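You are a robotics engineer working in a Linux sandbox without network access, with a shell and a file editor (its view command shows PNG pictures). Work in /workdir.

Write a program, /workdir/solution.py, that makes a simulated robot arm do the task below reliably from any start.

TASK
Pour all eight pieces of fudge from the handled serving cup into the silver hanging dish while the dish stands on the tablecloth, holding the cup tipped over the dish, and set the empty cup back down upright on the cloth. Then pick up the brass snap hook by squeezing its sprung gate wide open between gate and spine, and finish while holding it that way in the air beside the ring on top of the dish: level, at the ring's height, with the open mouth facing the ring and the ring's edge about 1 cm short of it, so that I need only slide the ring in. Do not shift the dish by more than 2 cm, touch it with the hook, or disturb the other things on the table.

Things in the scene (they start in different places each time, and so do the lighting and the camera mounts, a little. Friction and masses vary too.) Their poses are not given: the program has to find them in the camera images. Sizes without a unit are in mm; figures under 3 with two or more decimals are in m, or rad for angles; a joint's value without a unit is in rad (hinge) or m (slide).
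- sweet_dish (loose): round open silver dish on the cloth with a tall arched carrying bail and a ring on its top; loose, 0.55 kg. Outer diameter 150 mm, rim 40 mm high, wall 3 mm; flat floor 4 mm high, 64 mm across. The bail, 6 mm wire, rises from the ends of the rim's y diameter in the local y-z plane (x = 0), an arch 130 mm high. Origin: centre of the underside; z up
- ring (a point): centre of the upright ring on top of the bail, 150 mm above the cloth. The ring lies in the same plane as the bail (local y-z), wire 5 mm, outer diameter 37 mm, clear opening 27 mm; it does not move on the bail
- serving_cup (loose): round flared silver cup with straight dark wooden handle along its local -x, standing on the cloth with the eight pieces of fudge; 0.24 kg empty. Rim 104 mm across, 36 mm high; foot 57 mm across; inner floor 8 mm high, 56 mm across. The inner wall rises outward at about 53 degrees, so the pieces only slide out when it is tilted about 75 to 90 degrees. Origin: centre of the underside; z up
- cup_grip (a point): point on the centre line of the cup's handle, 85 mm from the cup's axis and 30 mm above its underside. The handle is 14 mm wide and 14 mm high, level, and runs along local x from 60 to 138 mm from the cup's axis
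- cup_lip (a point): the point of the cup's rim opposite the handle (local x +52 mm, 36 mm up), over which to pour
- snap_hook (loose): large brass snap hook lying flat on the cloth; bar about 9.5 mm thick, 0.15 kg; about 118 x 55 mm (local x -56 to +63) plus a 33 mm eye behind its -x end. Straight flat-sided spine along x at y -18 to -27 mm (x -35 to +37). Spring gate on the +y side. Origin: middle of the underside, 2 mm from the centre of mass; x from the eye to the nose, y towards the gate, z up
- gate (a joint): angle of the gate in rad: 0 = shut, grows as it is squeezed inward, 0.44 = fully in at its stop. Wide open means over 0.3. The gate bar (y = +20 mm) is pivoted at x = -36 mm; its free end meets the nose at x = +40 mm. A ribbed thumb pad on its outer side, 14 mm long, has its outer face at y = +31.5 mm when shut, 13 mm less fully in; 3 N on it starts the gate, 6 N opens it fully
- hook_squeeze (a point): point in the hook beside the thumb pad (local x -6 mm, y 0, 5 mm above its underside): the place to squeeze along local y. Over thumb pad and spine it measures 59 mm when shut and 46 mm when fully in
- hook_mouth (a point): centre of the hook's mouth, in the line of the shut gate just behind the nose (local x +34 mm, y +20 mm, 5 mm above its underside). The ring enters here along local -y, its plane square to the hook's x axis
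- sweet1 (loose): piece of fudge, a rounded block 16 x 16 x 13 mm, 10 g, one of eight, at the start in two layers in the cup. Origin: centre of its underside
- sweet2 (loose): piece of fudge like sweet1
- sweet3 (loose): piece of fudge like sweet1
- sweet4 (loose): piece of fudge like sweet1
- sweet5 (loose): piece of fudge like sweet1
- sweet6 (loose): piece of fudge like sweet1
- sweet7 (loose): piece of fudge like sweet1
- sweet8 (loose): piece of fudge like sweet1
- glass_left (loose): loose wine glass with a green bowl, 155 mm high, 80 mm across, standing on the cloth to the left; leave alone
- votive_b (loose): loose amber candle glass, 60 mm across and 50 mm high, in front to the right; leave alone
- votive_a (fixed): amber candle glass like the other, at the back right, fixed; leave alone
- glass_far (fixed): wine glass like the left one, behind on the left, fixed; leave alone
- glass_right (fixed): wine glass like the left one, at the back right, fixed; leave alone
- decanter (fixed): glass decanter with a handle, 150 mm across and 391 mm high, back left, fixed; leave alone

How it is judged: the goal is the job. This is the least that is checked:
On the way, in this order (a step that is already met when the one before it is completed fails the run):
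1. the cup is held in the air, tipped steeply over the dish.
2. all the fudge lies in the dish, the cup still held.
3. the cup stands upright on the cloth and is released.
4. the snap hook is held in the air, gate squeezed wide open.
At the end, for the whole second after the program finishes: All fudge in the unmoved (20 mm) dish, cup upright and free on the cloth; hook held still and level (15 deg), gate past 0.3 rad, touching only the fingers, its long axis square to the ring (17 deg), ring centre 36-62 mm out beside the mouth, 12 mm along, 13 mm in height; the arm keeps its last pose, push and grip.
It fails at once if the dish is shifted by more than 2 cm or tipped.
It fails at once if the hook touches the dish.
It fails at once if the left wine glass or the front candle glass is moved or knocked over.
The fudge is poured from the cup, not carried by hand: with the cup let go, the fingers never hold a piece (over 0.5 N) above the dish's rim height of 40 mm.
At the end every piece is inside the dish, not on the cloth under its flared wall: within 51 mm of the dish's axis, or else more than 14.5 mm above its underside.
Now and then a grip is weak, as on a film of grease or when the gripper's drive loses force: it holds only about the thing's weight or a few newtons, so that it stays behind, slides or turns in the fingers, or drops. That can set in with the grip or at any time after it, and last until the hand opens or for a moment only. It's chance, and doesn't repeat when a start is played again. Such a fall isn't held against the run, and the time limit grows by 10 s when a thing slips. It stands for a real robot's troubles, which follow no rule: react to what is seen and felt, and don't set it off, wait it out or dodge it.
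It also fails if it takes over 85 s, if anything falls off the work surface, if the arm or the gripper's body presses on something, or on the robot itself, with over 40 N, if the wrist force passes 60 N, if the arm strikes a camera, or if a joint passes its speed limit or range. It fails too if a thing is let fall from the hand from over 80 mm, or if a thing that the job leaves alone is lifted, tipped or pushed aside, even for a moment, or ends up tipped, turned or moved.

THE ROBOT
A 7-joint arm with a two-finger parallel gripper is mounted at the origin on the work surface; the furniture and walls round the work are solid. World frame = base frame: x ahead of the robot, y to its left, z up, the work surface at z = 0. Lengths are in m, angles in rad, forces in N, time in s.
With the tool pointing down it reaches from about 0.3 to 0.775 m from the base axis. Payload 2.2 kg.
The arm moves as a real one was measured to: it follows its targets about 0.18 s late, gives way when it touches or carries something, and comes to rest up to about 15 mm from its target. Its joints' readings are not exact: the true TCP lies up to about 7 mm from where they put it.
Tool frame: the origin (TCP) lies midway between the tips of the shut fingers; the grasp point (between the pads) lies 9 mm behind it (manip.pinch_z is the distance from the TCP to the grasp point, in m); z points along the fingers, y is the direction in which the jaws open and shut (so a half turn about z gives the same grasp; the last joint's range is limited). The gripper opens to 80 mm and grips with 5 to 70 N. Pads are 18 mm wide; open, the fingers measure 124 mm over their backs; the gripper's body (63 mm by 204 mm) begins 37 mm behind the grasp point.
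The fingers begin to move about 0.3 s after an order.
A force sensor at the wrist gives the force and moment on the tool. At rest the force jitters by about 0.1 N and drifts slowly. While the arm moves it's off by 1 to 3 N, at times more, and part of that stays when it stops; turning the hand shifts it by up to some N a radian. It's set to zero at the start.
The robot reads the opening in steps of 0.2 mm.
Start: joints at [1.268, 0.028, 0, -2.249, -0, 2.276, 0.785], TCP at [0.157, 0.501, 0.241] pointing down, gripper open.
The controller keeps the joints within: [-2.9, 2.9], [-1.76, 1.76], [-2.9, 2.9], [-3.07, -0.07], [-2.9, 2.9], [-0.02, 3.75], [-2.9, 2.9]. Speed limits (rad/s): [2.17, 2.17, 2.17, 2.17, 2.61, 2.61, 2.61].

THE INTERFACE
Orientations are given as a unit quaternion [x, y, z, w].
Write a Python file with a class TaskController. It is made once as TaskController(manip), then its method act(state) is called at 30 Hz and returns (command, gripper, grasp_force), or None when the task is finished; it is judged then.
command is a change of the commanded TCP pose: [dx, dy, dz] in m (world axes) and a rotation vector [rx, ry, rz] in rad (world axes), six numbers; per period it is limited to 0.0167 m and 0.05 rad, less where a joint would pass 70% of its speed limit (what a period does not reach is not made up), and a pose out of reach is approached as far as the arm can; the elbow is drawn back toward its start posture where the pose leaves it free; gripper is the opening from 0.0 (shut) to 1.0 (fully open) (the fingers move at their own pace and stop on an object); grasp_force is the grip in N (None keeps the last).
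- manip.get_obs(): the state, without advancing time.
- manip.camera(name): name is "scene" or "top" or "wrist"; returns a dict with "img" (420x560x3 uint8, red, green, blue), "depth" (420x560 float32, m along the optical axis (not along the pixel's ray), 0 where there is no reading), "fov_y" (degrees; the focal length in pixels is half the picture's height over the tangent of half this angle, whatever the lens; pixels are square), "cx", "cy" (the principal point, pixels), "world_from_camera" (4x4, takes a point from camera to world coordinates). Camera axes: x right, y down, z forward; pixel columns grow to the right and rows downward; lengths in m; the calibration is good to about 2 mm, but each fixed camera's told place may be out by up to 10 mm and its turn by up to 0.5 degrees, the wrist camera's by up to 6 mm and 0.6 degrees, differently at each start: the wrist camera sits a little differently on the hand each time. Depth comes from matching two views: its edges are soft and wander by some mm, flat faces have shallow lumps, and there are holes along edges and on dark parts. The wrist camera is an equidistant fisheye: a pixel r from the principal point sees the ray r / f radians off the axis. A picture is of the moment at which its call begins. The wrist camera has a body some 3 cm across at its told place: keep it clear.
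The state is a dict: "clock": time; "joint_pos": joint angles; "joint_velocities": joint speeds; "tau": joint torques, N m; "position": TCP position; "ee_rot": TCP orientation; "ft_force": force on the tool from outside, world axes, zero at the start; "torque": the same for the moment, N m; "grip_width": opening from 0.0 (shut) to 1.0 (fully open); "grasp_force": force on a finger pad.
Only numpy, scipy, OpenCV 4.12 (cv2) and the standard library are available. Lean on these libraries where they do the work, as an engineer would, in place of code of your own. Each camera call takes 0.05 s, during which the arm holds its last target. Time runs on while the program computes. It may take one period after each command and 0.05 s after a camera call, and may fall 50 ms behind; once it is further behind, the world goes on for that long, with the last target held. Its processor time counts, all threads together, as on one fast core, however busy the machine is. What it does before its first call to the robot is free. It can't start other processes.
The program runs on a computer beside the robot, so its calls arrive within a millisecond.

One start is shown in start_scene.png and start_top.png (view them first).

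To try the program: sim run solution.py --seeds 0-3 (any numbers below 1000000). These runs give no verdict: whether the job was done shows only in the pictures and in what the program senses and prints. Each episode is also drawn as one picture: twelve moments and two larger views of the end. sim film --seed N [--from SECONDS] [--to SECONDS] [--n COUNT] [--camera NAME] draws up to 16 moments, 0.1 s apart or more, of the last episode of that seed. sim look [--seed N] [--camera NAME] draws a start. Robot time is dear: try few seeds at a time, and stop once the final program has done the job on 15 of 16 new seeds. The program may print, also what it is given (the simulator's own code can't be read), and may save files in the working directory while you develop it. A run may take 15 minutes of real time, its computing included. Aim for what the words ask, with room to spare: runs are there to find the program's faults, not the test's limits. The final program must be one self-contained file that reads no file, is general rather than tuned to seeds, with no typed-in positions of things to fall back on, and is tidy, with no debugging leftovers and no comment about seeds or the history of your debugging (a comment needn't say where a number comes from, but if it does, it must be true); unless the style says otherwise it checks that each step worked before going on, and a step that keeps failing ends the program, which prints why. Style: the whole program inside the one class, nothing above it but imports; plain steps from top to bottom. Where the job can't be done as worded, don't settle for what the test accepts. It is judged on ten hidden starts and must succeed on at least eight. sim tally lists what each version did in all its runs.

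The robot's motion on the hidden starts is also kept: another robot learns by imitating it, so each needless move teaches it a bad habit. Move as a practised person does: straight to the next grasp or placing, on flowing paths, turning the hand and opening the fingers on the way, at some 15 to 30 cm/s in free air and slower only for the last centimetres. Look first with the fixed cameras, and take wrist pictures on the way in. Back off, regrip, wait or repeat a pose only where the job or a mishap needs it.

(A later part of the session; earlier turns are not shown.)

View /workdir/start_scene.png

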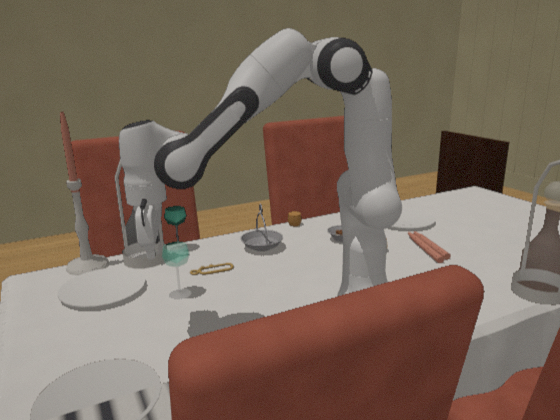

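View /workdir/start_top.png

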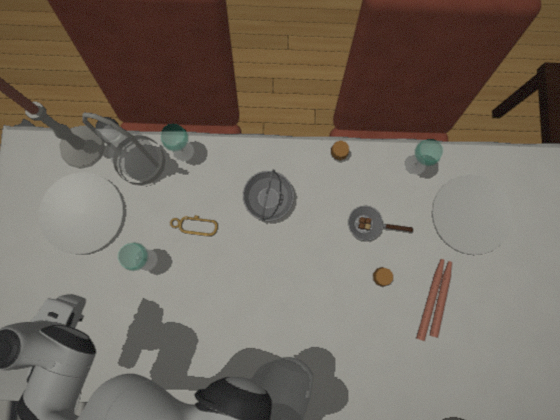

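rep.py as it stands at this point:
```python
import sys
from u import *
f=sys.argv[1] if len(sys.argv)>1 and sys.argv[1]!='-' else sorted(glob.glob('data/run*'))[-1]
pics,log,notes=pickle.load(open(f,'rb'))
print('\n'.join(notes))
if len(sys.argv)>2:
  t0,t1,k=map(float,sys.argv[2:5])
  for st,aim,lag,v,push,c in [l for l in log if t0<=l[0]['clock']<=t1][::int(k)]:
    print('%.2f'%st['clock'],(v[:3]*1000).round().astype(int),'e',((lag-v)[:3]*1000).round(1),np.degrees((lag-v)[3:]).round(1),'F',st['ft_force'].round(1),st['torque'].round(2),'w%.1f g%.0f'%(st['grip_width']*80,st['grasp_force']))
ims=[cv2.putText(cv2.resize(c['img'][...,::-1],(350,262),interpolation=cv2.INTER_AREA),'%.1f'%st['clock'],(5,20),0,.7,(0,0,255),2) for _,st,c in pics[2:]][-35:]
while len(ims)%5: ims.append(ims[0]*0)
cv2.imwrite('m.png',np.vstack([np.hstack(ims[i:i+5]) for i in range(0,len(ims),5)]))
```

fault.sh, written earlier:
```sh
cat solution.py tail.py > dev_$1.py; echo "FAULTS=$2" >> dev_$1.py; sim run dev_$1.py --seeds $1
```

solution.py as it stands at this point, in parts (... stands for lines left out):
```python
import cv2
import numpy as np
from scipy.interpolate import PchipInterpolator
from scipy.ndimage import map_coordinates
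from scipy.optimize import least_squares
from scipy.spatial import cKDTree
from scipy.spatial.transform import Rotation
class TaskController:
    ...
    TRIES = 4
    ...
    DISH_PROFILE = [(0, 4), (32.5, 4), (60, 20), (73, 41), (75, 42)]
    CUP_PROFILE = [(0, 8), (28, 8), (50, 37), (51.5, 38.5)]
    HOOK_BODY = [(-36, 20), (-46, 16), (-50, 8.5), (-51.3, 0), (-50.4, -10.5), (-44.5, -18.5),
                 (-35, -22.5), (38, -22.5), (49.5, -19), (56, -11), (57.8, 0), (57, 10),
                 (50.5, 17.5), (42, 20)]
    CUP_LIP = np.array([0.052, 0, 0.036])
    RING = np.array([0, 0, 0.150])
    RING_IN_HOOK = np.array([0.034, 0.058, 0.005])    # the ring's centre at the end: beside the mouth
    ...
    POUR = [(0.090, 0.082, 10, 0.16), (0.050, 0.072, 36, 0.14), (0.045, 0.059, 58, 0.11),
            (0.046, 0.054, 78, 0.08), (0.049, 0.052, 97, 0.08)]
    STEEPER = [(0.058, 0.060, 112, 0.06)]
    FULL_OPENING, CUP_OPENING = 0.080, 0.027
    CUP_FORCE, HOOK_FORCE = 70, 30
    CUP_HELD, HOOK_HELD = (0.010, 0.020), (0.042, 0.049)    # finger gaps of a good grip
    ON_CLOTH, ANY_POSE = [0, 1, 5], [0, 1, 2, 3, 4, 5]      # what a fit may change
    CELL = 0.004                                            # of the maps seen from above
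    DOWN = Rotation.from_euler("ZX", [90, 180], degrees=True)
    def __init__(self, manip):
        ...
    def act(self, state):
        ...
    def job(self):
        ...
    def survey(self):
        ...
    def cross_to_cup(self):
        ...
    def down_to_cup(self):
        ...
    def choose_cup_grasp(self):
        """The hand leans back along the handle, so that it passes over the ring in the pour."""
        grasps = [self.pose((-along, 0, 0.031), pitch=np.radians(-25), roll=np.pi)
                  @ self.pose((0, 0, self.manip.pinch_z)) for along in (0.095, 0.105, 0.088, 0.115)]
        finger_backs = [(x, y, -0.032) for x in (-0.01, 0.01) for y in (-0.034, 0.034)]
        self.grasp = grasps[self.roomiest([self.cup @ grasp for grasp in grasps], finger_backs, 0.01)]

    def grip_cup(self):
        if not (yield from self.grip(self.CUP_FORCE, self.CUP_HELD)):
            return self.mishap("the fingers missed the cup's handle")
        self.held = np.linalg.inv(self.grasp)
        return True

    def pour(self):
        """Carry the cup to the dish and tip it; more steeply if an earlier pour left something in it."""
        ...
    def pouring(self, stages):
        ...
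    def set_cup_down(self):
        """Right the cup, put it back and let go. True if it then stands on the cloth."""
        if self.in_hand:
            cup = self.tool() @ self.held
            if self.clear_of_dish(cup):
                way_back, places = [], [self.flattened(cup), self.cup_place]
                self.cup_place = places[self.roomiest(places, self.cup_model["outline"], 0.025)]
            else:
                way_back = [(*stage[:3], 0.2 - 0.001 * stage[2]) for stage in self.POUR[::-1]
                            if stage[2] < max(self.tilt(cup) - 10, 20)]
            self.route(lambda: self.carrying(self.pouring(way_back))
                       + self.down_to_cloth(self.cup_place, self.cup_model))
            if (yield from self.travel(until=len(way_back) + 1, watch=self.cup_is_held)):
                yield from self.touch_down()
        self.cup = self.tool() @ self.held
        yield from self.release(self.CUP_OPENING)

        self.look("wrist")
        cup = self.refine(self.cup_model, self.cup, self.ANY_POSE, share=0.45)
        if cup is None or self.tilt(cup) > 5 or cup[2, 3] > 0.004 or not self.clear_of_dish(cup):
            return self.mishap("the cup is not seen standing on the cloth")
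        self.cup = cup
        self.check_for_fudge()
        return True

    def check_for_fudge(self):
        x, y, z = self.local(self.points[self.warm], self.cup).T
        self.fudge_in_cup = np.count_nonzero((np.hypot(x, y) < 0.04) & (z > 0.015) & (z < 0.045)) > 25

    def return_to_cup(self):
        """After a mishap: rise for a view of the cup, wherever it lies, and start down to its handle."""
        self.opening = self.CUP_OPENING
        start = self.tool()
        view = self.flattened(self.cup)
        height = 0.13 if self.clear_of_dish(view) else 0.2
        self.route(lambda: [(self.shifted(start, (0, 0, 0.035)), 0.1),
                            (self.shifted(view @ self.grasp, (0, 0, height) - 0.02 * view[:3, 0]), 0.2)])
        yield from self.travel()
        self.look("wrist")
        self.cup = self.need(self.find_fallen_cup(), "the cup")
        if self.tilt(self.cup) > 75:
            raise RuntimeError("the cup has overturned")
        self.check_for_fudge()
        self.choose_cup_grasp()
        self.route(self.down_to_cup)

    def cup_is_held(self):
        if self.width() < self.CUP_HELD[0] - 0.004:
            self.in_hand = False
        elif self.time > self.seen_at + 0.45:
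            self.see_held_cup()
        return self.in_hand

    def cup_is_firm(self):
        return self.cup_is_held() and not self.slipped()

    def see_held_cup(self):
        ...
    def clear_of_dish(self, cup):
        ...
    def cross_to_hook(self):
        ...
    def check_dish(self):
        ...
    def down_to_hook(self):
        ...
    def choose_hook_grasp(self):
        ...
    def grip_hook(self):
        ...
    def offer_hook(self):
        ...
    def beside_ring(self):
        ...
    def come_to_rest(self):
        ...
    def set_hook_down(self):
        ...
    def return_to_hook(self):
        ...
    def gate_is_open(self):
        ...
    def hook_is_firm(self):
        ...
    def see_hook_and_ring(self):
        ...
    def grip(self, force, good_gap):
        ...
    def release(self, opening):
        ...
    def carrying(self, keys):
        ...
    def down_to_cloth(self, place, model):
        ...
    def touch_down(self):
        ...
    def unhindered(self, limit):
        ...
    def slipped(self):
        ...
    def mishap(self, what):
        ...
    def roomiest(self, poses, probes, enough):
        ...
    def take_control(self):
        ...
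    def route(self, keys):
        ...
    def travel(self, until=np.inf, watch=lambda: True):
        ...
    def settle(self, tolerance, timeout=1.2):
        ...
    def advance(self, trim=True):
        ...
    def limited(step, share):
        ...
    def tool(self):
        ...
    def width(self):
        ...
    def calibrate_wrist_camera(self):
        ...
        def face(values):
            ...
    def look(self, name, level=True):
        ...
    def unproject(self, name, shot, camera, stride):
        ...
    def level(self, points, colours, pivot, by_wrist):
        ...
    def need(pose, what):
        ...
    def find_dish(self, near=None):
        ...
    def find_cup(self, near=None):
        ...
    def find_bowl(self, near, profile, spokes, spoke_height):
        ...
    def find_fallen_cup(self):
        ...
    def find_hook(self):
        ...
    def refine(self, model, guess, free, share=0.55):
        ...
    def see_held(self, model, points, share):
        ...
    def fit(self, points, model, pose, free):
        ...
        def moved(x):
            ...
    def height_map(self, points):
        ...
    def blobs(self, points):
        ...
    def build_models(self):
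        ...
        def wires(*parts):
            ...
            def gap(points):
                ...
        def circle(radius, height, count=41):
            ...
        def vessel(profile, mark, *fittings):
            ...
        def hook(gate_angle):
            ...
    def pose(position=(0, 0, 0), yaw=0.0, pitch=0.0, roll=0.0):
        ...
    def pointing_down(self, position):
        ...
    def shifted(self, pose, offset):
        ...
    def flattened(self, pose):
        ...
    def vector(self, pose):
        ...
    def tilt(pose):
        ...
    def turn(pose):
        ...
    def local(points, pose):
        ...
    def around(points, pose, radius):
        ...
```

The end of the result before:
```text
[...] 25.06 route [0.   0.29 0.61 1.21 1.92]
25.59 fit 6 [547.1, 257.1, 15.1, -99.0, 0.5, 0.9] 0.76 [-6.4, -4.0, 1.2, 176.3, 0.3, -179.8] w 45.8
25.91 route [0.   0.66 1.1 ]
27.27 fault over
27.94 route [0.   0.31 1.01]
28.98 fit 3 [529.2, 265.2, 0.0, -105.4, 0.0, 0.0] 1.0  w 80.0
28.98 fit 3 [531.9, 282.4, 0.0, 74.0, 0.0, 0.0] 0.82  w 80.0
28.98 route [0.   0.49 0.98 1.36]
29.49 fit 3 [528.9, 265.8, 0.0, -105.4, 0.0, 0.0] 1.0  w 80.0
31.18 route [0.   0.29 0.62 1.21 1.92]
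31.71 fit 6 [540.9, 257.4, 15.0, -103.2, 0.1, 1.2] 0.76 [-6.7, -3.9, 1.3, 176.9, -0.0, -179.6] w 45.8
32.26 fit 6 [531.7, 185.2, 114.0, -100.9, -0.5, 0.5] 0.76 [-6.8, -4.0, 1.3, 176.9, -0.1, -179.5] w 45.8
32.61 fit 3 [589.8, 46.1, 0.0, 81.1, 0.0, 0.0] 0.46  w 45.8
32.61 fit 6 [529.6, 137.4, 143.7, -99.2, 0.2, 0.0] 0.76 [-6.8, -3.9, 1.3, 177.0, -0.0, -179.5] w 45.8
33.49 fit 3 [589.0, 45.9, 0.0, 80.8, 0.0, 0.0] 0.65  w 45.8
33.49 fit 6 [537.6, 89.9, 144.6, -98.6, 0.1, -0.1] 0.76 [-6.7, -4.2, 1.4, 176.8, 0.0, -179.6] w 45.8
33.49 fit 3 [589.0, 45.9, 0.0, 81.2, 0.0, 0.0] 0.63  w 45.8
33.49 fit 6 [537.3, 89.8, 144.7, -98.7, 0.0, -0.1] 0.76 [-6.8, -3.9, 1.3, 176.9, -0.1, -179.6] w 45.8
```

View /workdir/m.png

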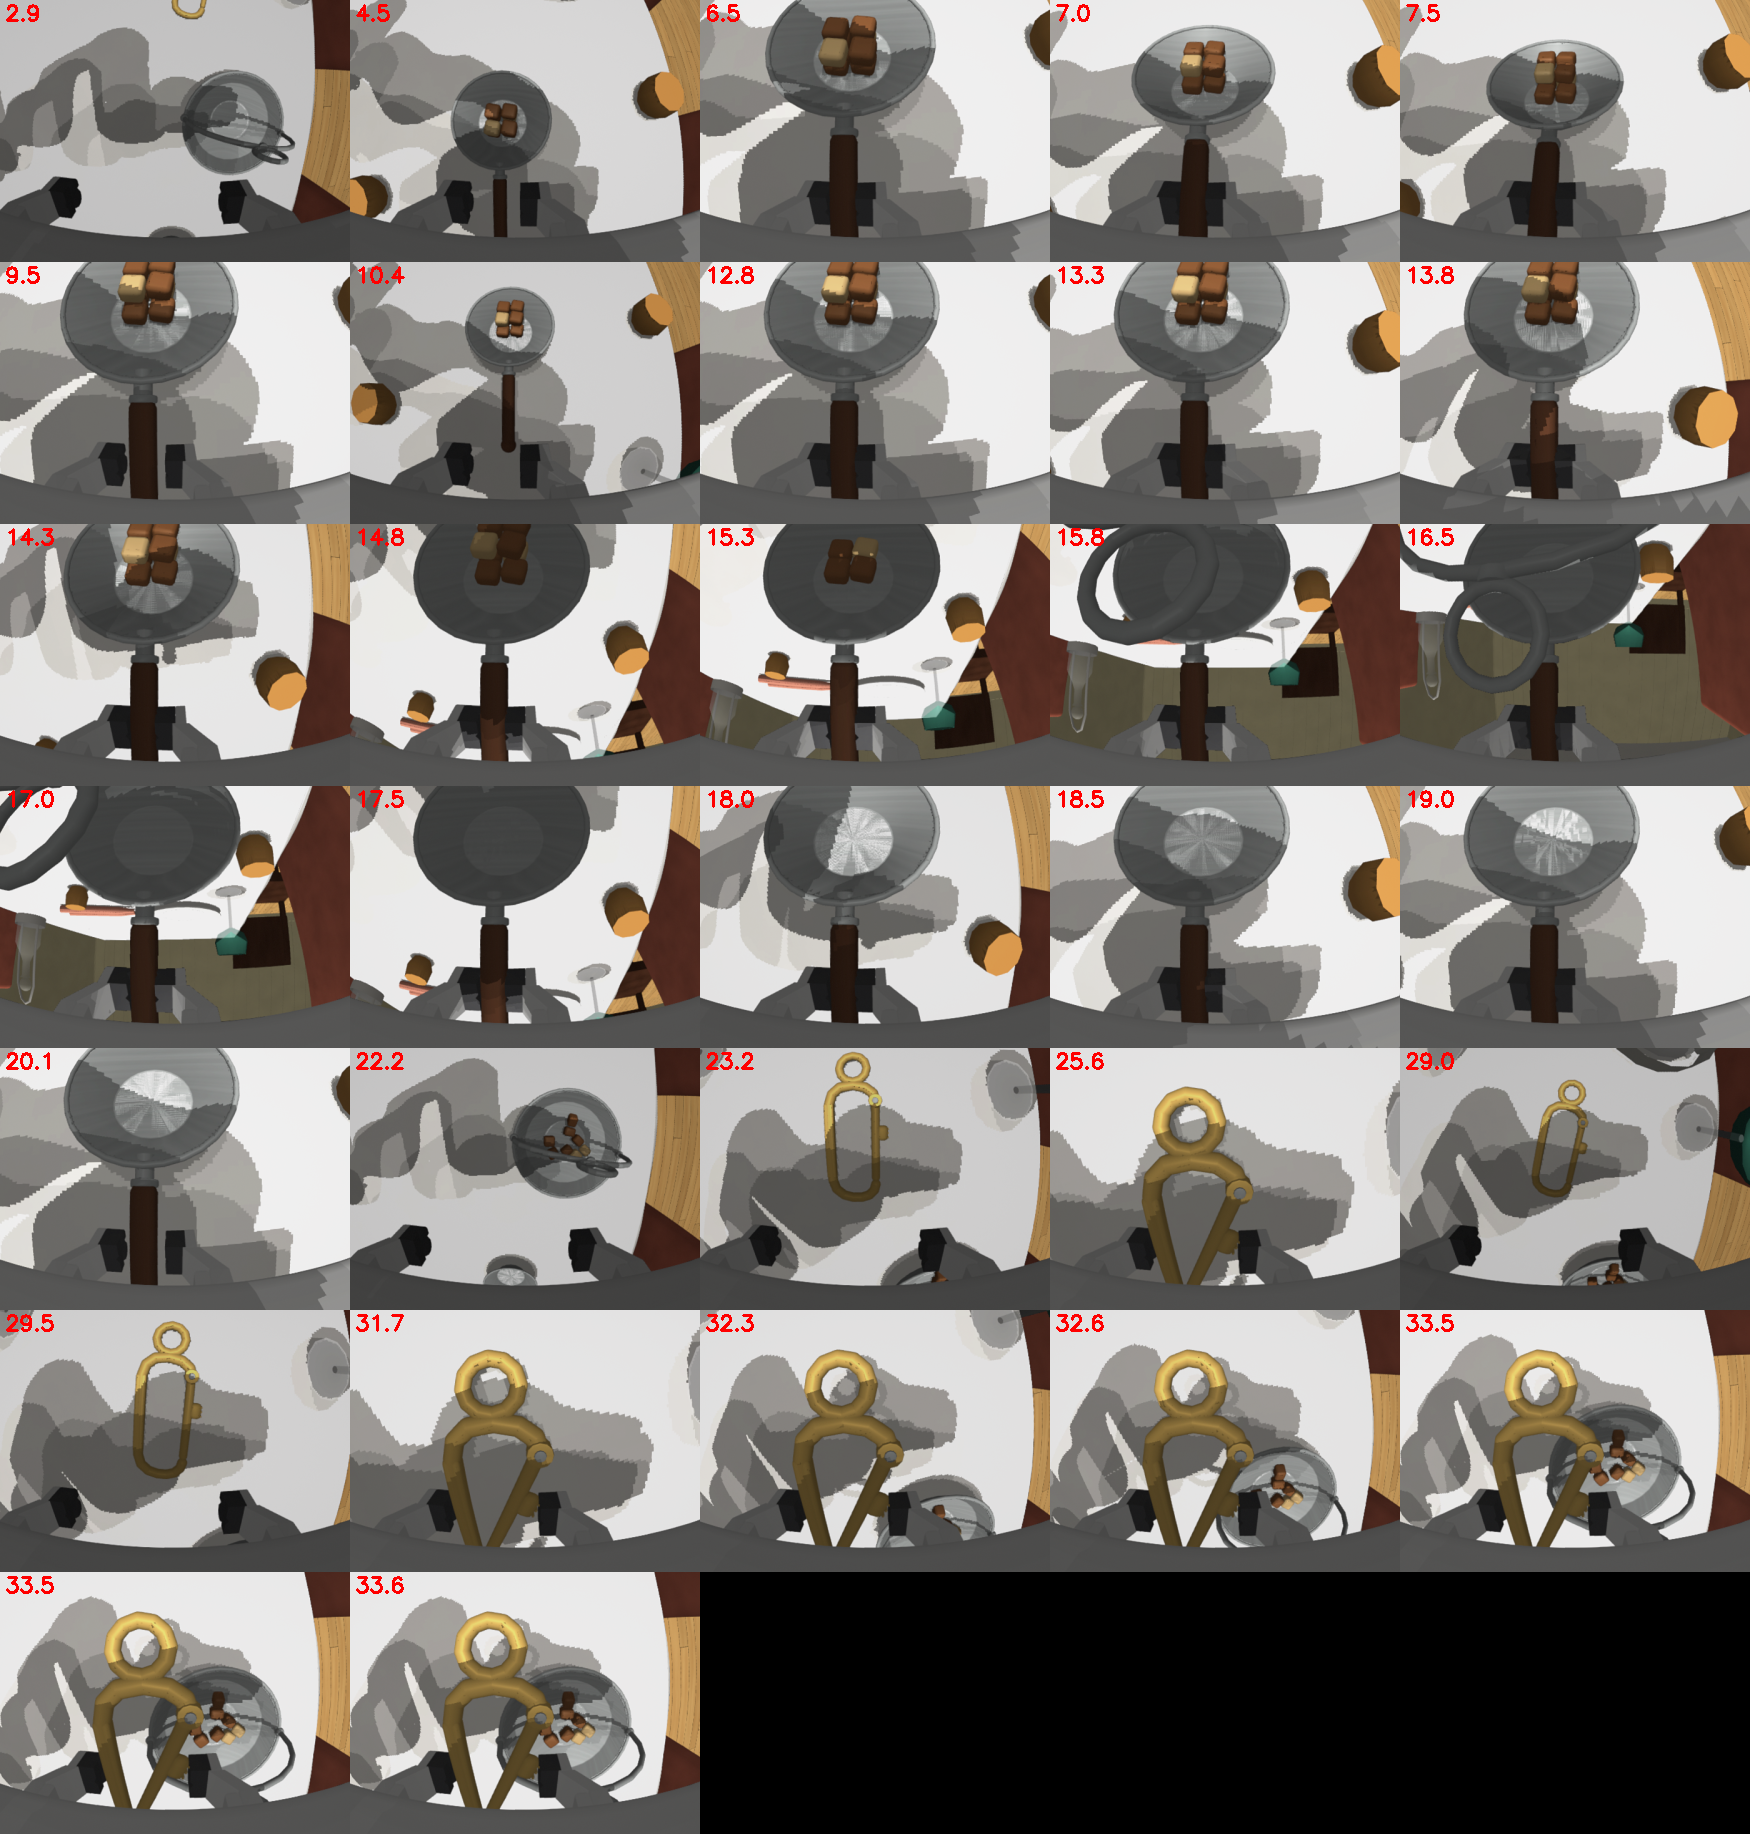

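```bash
cd /workdir; python3 - <<'E'
exec(open('ed.py').read())
rep("""        self.cup = self.tool() @ self.held
        yield from self.release(self.CUP_OPENING)
""","""        self.cup = self.cup_place if self.in_hand else self.seen_from @ self.held
        yield from self.release(self.CUP_OPENING)
""")
rep("""        if cup is None or self.tilt(cup) > 5 or cup[2, 3] > 0.004 or not self.clear_of_dish(cup):
            return""","""        self.cup_stands = cup is not None and self.tilt(cup) < 5 and cup[2, 3] < 0.004 and self.clear_of_dish(cup)
        if not self.cup_stands:
            return""")
between("    def return_to_cup(self):","        view = self.flattened",'''    def return_to_cup(self):
        """After a mishap: start for the cup's handle, rising first for a view if the cup may be anywhere."""
        yield from self.release(self.CUP_OPENING)
        start = self.tool()
        if self.cup_stands and np.linalg.norm((self.cup @ self.grasp - start)[:3, 3]) < 0.025:
            self.route(lambda: self.down_to_cup()[1:])
            return
''')
rep("""    def grip_cup(self):
""","""    def grip_cup(self):
        self.cup_stands = False
""")
rep("""        return self.cup_is_held() and not self.slipped()""","""        return self.cup_is_held() and not self.slipped() and self.state["grasp_force"] > 0.25 * self.CUP_FORCE""")
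rep("self.time > self.seen_at + 0.45","self.time > self.seen_at + 0.4")
save()
E
bash fault.sh 8 "{'cup':(1.5,99,'weak'),'hook':(0.9,0.5,'open')}"; python3 rep.py | cut -c1-150; cp m.png m8.png;  bash fault.sh 9 "{'cup':(2.1,99,'weak'),'hook':(1.9,99,'weak')}"; python3 rep.py
```

View /workdir/m8.png

View /workdir/m.png

```text
seed 8: ran (32.39 s, 0.17 s of it while the program computed)
  peaks (forces smoothed over 0.04 s; joint_speed as a share of its limit): {'wrist_N': 17.43, 'joint_speed': 0.67}
  printed:
    At 7.7 s the cup slipped on the way to the dish.
    At 22.1 s the hook slipped on the way to the ring.
    At 26.7 s the gate did not open in the fingers.
    At 29.0 s the gate did not open in the fingers.
    At 30.9 s the gate did not open in the fingers.
    Stopped at 30.9 s: the hook could not be held open beside the ring.
    ring in hook [ 28.6  76.8 110.3] tilt 0.2 w 80.0 maxerr [14. 13. 22.]
    data/run_17992238177.pkl
seed 8 drawn, picture: /workdir/pics/film_27_8.png
1 run
0.00 fit 3 [560.7, 51.7, 0.0, 100.6, 0.0, 0.0] 0.39  w 80.0
0.00 fit 3 [534.0, -263.2, 0.0, 69.6, 0.0, 0.0] 1.0  w 80.0
0.00 fit 3 [462.8, 280.0, 0.0, 76.3, 0.0, 0.0] 0.8  w 80.0
0.00 fit 3 [460.3, 262.3, 0.0, -104.1, 0.0, 0.0] 1.0  w 80.0
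0.00 route [0.   2.15 3.99 4.7  5.25]
2.90 fit 3 [566.8, 55.4, 0.0, 99.5, 0.0, 0.0] 0.99  w 80.0
4.62 fit 3 [537.4, -264.8, 0.0, 67.4, 0.0, 0.0] 0.97  w 26.9
6.17 route [0.   0.37 1.69 2.25 2.78 3.43 4.06]
6.60 fit 6 [540.0, -267.0, 4.9, 67.3, 0.9, 0.4] 0.77 [-92.1, 0.1, 22.8, 0.4, -25.6, 179.6] w 13.3
7.05 fit 6 [550.3, -240.6, 34.3, 73.1, 0.7, -0.5] 0.77 [-92.2, 0.4, 22.8, -0.0, -25.5, 179.7] w 13.3
7.50 fit 6 [572.7, -161.3, 44.2, 88.1, 4.0, -0.8] 0.77 [-92.2, -0.0, 22.7, 0.4, -25.7, 179.7] w 13.3
7.72 route [0.   0.35 0.79]
7.95 fit 6 [597.1, -106.7, 20.7, 81.8, 33.0, 33.7] 0.11 [-108.6, -11.4, 18.7, 47.6, -29.1, 130.4] w 13.8
7.95 fit 6 [598.1, -136.6, 15.5, 97.0, 34.3, -1.0] 0.94 [-88.9, 0.3, 26.7, 0.4, -52.9, -179.9] w 13.8
8.70 fault over
9.13 fit 6 [586.8, -126.8, 0.6, 94.7, -0.3, 1.1] 0.77 [-92.3, 0.2, 20.9, 0.1, -25.3, 179.3] w 22.6
9.13 route [0.   0.15]
9.85 route [0.   0.37 0.79 1.35 1.88 2.53 3.16]
10.28 fit 6 [587.3, -127.8, 5.5, 95.5, 0.6, 1.0] 0.74 [-90.9, -0.2, 21.6, -0.1, -26.1, 179.7] w 13.3
10.73 fit 6 [603.0, -96.6, 53.5, 99.7, 6.8, 0.5] 0.8 [-91.0, 0.2, 21.6, -0.4, -25.9, 179.6] w 13.3
11.18 fit 6 [592.2, -65.2, 66.6, 99.9, 27.0, 0.4] 0.77 [-90.9, -0.3, 21.5, -0.1, -25.9, -179.8] w 13.3
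11.63 fit 6 [585.5, -48.8, 77.3, 99.8, 46.9, -0.1] 0.77 [-90.9, 0.1, 21.6, -0.3, -25.7, -180.0] w 13.3
12.08 fit 6 [582.8, -40.6, 85.9, 99.6, 63.3, 0.4] 0.77 [-91.0, -0.1, 21.5, -0.2, -25.6, 179.9] w 13.3
12.53 fit 6 [581.0, -35.3, 102.1, 99.3, 76.8, -0.4] 0.71 [-91.0, 0.1, 21.4, -0.3, -25.5, -179.9] w 13.3
12.98 fit 6 [583.7, -22.4, 103.5, -79.9, 86.8, -179.6] 0.71 [-91.0, 0.0, 21.3, -0.0, -25.4, -180.0] w 13.3
13.07 route [0.   0.41 0.77 1.13 1.54 2.   2.43]
13.43 fit 6 [599.4, -27.5, 101.4, -44.7, 87.0, -144.0] 0.69 [-91.1, -0.1, 21.4, 0.1, -25.4, 180.0] w 13.3
13.88 fit 6 [591.7, -47.1, 93.1, 98.1, 65.6, -0.9] 0.77 [-90.9, 0.1, 21.3, 0.0, -25.7, -179.6] w 13.3
14.33 fit 6 [577.1, -47.0, 78.3, 99.8, 39.2, 1.1] 0.77 [-90.9, 0.3, 21.5, -0.1, -25.8, -179.6] w 13.3
14.78 fit 6 [588.7, -86.7, 54.9, 99.6, 12.6, 1.0] 0.74 [-90.8, -0.2, 21.5, 0.2, -26.0, -179.8] w 13.3
16.20 fit 6 [586.4, -128.6, 0.6, 94.6, -0.2, 0.8] 0.77 [-90.1, -1.0, 22.6, 0.6, -26.2, 178.9] w 22.6
16.20 route [0.   0.39 1.55 2.46 2.89 3.38 3.76]
18.05 fit 3 [566.8, 55.5, 0.0, 99.8, 0.0, 0.0] 0.97  w 79.8
19.07 fit 3 [465.0, 267.5, 0.0, -103.8, 0.0, 0.0] 1.0  w 80.0
20.82 route [0.   0.29 0.61 1.28 1.98]
21.35 fit 6 [476.8, 260.0, 14.7, -101.3, 0.4, 0.6] 0.78 [-6.2, -4.1, 1.4, 176.5, 0.2, -179.9] w 45.8
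21.90 fit 6 [472.1, 184.7, 109.6, -92.4, -0.1, 0.3] 0.78 [-6.2, -4.1, 1.3, 176.5, 0.2, -179.7] w 45.8
22.12 route [0.   0.44 1.26 1.69]
22.25 fault over
24.12 route [0.   0.29 1.  ]
25.12 fit 3 [460.8, 111.5, 0.0, -89.8, 0.0, 0.0] 1.0  w 80.0
25.12 fit 3 [458.7, 128.8, 0.0, 89.4, 0.0, 0.0] 0.78  w 80.0
25.12 route [0.   0.93 1.47 1.84]
26.07 fit 3 [460.1, 109.8, 0.0, -89.8, 0.0, 0.0] 1.0  w 80.0
26.68 route [0.   0.53 1.1 ]
27.82 fit 3 [459.9, 108.9, 0.0, -90.0, 0.0, 0.0] 1.0  w 80.0
27.82 fit 3 [458.5, 126.0, 0.0, 91.4, 0.0, 0.0] 0.82  w 80.0
27.82 route [0.   0.49 1.03 1.41]
28.33 fit 3 [460.2, 109.3, 0.0, -89.8, 0.0, 0.0] 1.0  w 80.0
29.02 route [0.   0.54 1.12]
30.15 fit 3 [460.0, 109.0, 0.0, -90.0, 0.0, 0.0] 1.0  w 80.0
30.15 fit 3 [458.6, 127.4, 0.0, 88.1, 0.0, 0.0] 0.82  w 80.0
30.15 route [0.   0.49 1.03 1.41]
30.67 fit 3 [460.0, 109.5, 0.0, -89.9, 0.0, 0.0] 1.0  w 80.0
30.88 fit 3 [561.9, 60.8, 0.0, 88.2, 0.0, 0.0] 0.27  w 80.0
30.88 fit 6 [482.7, 83.1, 40.0, -85.5, -0.1, -0.2] 0.0 [-6.2, -4.1, 1.3, 176.5, 0.2, -179.7] w 80.0
30.88 fit 6 [494.0, 89.1, 22.5, -64.6, -13.8, -19.3] 0.16 [-1.9, -20.2, 14.0, 160.2, -19.7, 167.7] w 80.0
30.88 fit 6 [466.0, 80.5, 18.9, -91.2, -12.0, -8.8] 0.11 [-3.8, 8.2, 25.3, -176.0, -11.2, 171.1] w 80.0
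30.88 fit 6 [523.1, 71.7, 17.9, -43.3, -11.6, 4.0] 0.11 [-38.9, -16.0, 33.1, 133.4, -4.9, -168.4] w 80.0
30.88 fit 6 [482.6, 86.5, 38.6, -85.5, 17.9, 0.9] 0.0 [-3.4, -4.3, 1.8, 176.6, 18.2, -179.7] w 80.0
seed 9: ran (29.94 s, 0.06 s of it while the program computed)
  peaks (forces smoothed over 0.04 s; joint_speed as a share of its limit): {'wrist_N': 4.66, 'joint_speed': 0.57}
  printed:
    At 14.6 s the cup is not seen standing on the cloth.
    At 19.0 s the fingers missed the cup's handle.
    At 23.8 s the fingers missed the cup's handle.
    At 28.5 s the fingers missed the cup's handle.
    Stopped at 28.5 s: the cup could not be stood on the cloth.
    ring in hook [ 34.4 -30.8 271.2] tilt 35.6 w 0.5 maxerr [65. 25. 14.]
    data/run_17992238893.pkl
seed 9 drawn, picture: /workdir/pics/film_28_9.png
1 run
0.00 fit 3 [610.7, -24.9, 0.0, 99.3, 0.0, 0.0] 0.51  w 80.0
0.00 fit 3 [531.8, -214.8, 0.0, 93.8, 0.0, 0.0] 0.91  w 80.0
0.00 fit 3 [464.7, 268.5, 0.0, -115.2, 0.0, 0.0] 1.0  w 80.0
0.00 fit 3 [470.4, 285.3, 0.0, 65.7, 0.0, 0.0] 0.76  w 80.0
0.00 route [0.   2.56 3.89 4.6  5.14]
3.12 fit 3 [604.3, -28.9, 0.0, 99.5, 0.0, 0.0] 0.93  w 80.0
4.47 fit 3 [523.8, -223.1, 0.0, 90.9, 0.0, 0.0] 0.97  w 26.9
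6.03 route [0.   0.37 1.26 1.83 2.35 3.01 3.63]
6.46 fit 6 [525.9, -225.8, 5.7, 91.5, 0.6, 0.1] 0.77 [-91.5, 0.4, 23.1, -0.5, -25.2, 179.8] w 13.3
6.91 fit 6 [556.2, -209.7, 42.2, 93.6, 1.8, -0.4] 0.77 [-91.4, 0.0, 23.0, -0.1, -25.3, 179.6] w 13.3
7.36 fit 6 [627.0, -177.3, 50.3, 98.9, 7.7, -0.3] 0.77 [-91.5, 0.0, 23.0, -0.2, -25.2, 180.0] w 13.3
7.81 fit 6 [645.4, -157.0, 62.4, 99.9, 24.9, 0.2] 0.77 [-91.6, 0.0, 22.9, -0.2, -25.2, -179.8] w 13.3
8.26 fit 6 [623.6, -153.3, 70.9, 100.3, 57.5, 1.1] 0.94 [-90.7, 0.2, 23.9, -0.3, -36.4, -179.7] w 13.8
8.71 fit 6 [633.1, -165.2, 89.1, 83.5, 83.9, -17.2] 0.94 [-88.0, 0.2, 26.3, -1.3, -55.8, -177.3] w 13.8
9.16 fit 6 [621.4, -131.0, 96.6, 98.6, 82.4, 0.9] 0.94 [-89.3, 0.2, 26.5, -0.6, -56.7, -179.2] w 13.8
9.61 fit 6 [620.8, -101.9, 106.7, -97.7, 87.3, 162.9] 0.74 [-89.1, -0.2, 26.4, 0.6, -56.6, 179.4] w 13.8
9.69 route [0.   0.41 0.78 1.13 1.54 2.39 4.18]
10.06 fit 6 [620.3, -112.3, 100.7, -77.8, 89.0, -175.5] 0.89 [-89.5, 0.0, 26.4, 0.5, -56.3, 179.3] w 13.8
10.51 fit 6 [621.2, -128.8, 94.6, 97.3, 66.2, -2.0] 0.94 [-89.3, -0.2, 26.4, 0.2, -56.5, -180.0] w 13.8
10.96 fit 6 [622.7, -138.9, 72.5, 100.9, 43.6, 1.5] 0.89 [-88.8, -0.0, 27.1, -0.1, -60.1, -179.6] w 13.8
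11.41 fit 6 [624.4, -153.9, 45.2, 101.0, 19.7, 1.6] 0.91 [-88.9, 0.1, 27.2, -0.4, -60.4, -179.3] w 13.8
11.86 fit 6 [625.2, -219.8, 53.4, 95.2, 22.0, -2.2] 0.94 [-88.7, -0.2, 27.2, -0.1, -60.5, -179.4] w 13.8
14.14 fault over
14.57 fit 6 [546.7, -209.2, 5.7, 92.6, 5.2, 18.5] 0.34 [-87.4, -11.8, 13.7, 8.8, -29.1, 159.2] w 22.6
14.57 route [0.   0.58 1.14]
15.72 fit 3 [566.3, -201.5, 0.0, 103.6, 0.0, 0.0] 1.0  w 26.9
15.72 route [0.   0.74 1.29]
19.54 route [0.   0.56 1.11]
20.68 fit 3 [567.2, -201.3, 0.0, 103.5, 0.0, 0.0] 0.94  w 26.9
20.68 route [0.   0.6  1.15]
24.32 route [0.   0.57 1.11]
25.46 fit 3 [567.3, -201.3, 0.0, 103.7, 0.0, 0.0] 0.94  w 26.9
25.46 route [0.   0.6  1.15]
28.54 fit 3 [604.3, -28.9, 0.0, 99.5, 0.0, 0.0] 0.0  w 0.5
28.54 fit 6 [619.3, -216.4, -50.8, 103.4, 35.6, -0.4] 0.0 [-88.7, -0.2, 27.2, -0.1, -60.5, -179.4] w 0.5
28.54 fit 6 [625.9, -243.8, -65.3, 103.3, 53.6, -0.6] 0.0 [-87.8, -0.2, 29.8, -1.0, -78.5, -178.6] w 0.5
28.54 fit 6 [633.4, -274.2, -70.4, 102.9, 71.6, -1.0] 0.0 [-87.6, -0.2, 32.6, -177.2, -83.5, -2.5] w 0.5
28.54 fit 6 [641.2, -306.3, -65.1, -52.3, 89.4, -156.4] 0.0 [-88.4, -0.3, 35.4, -179.0, -64.5, -0.7] w 0.5
28.54 fit 6 [614.0, -194.7, -28.2, 103.4, 17.6, -0.3] 0.0 [-90.4, -0.2, 25.1, 0.1, -42.5, -179.6] w 0.5
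```

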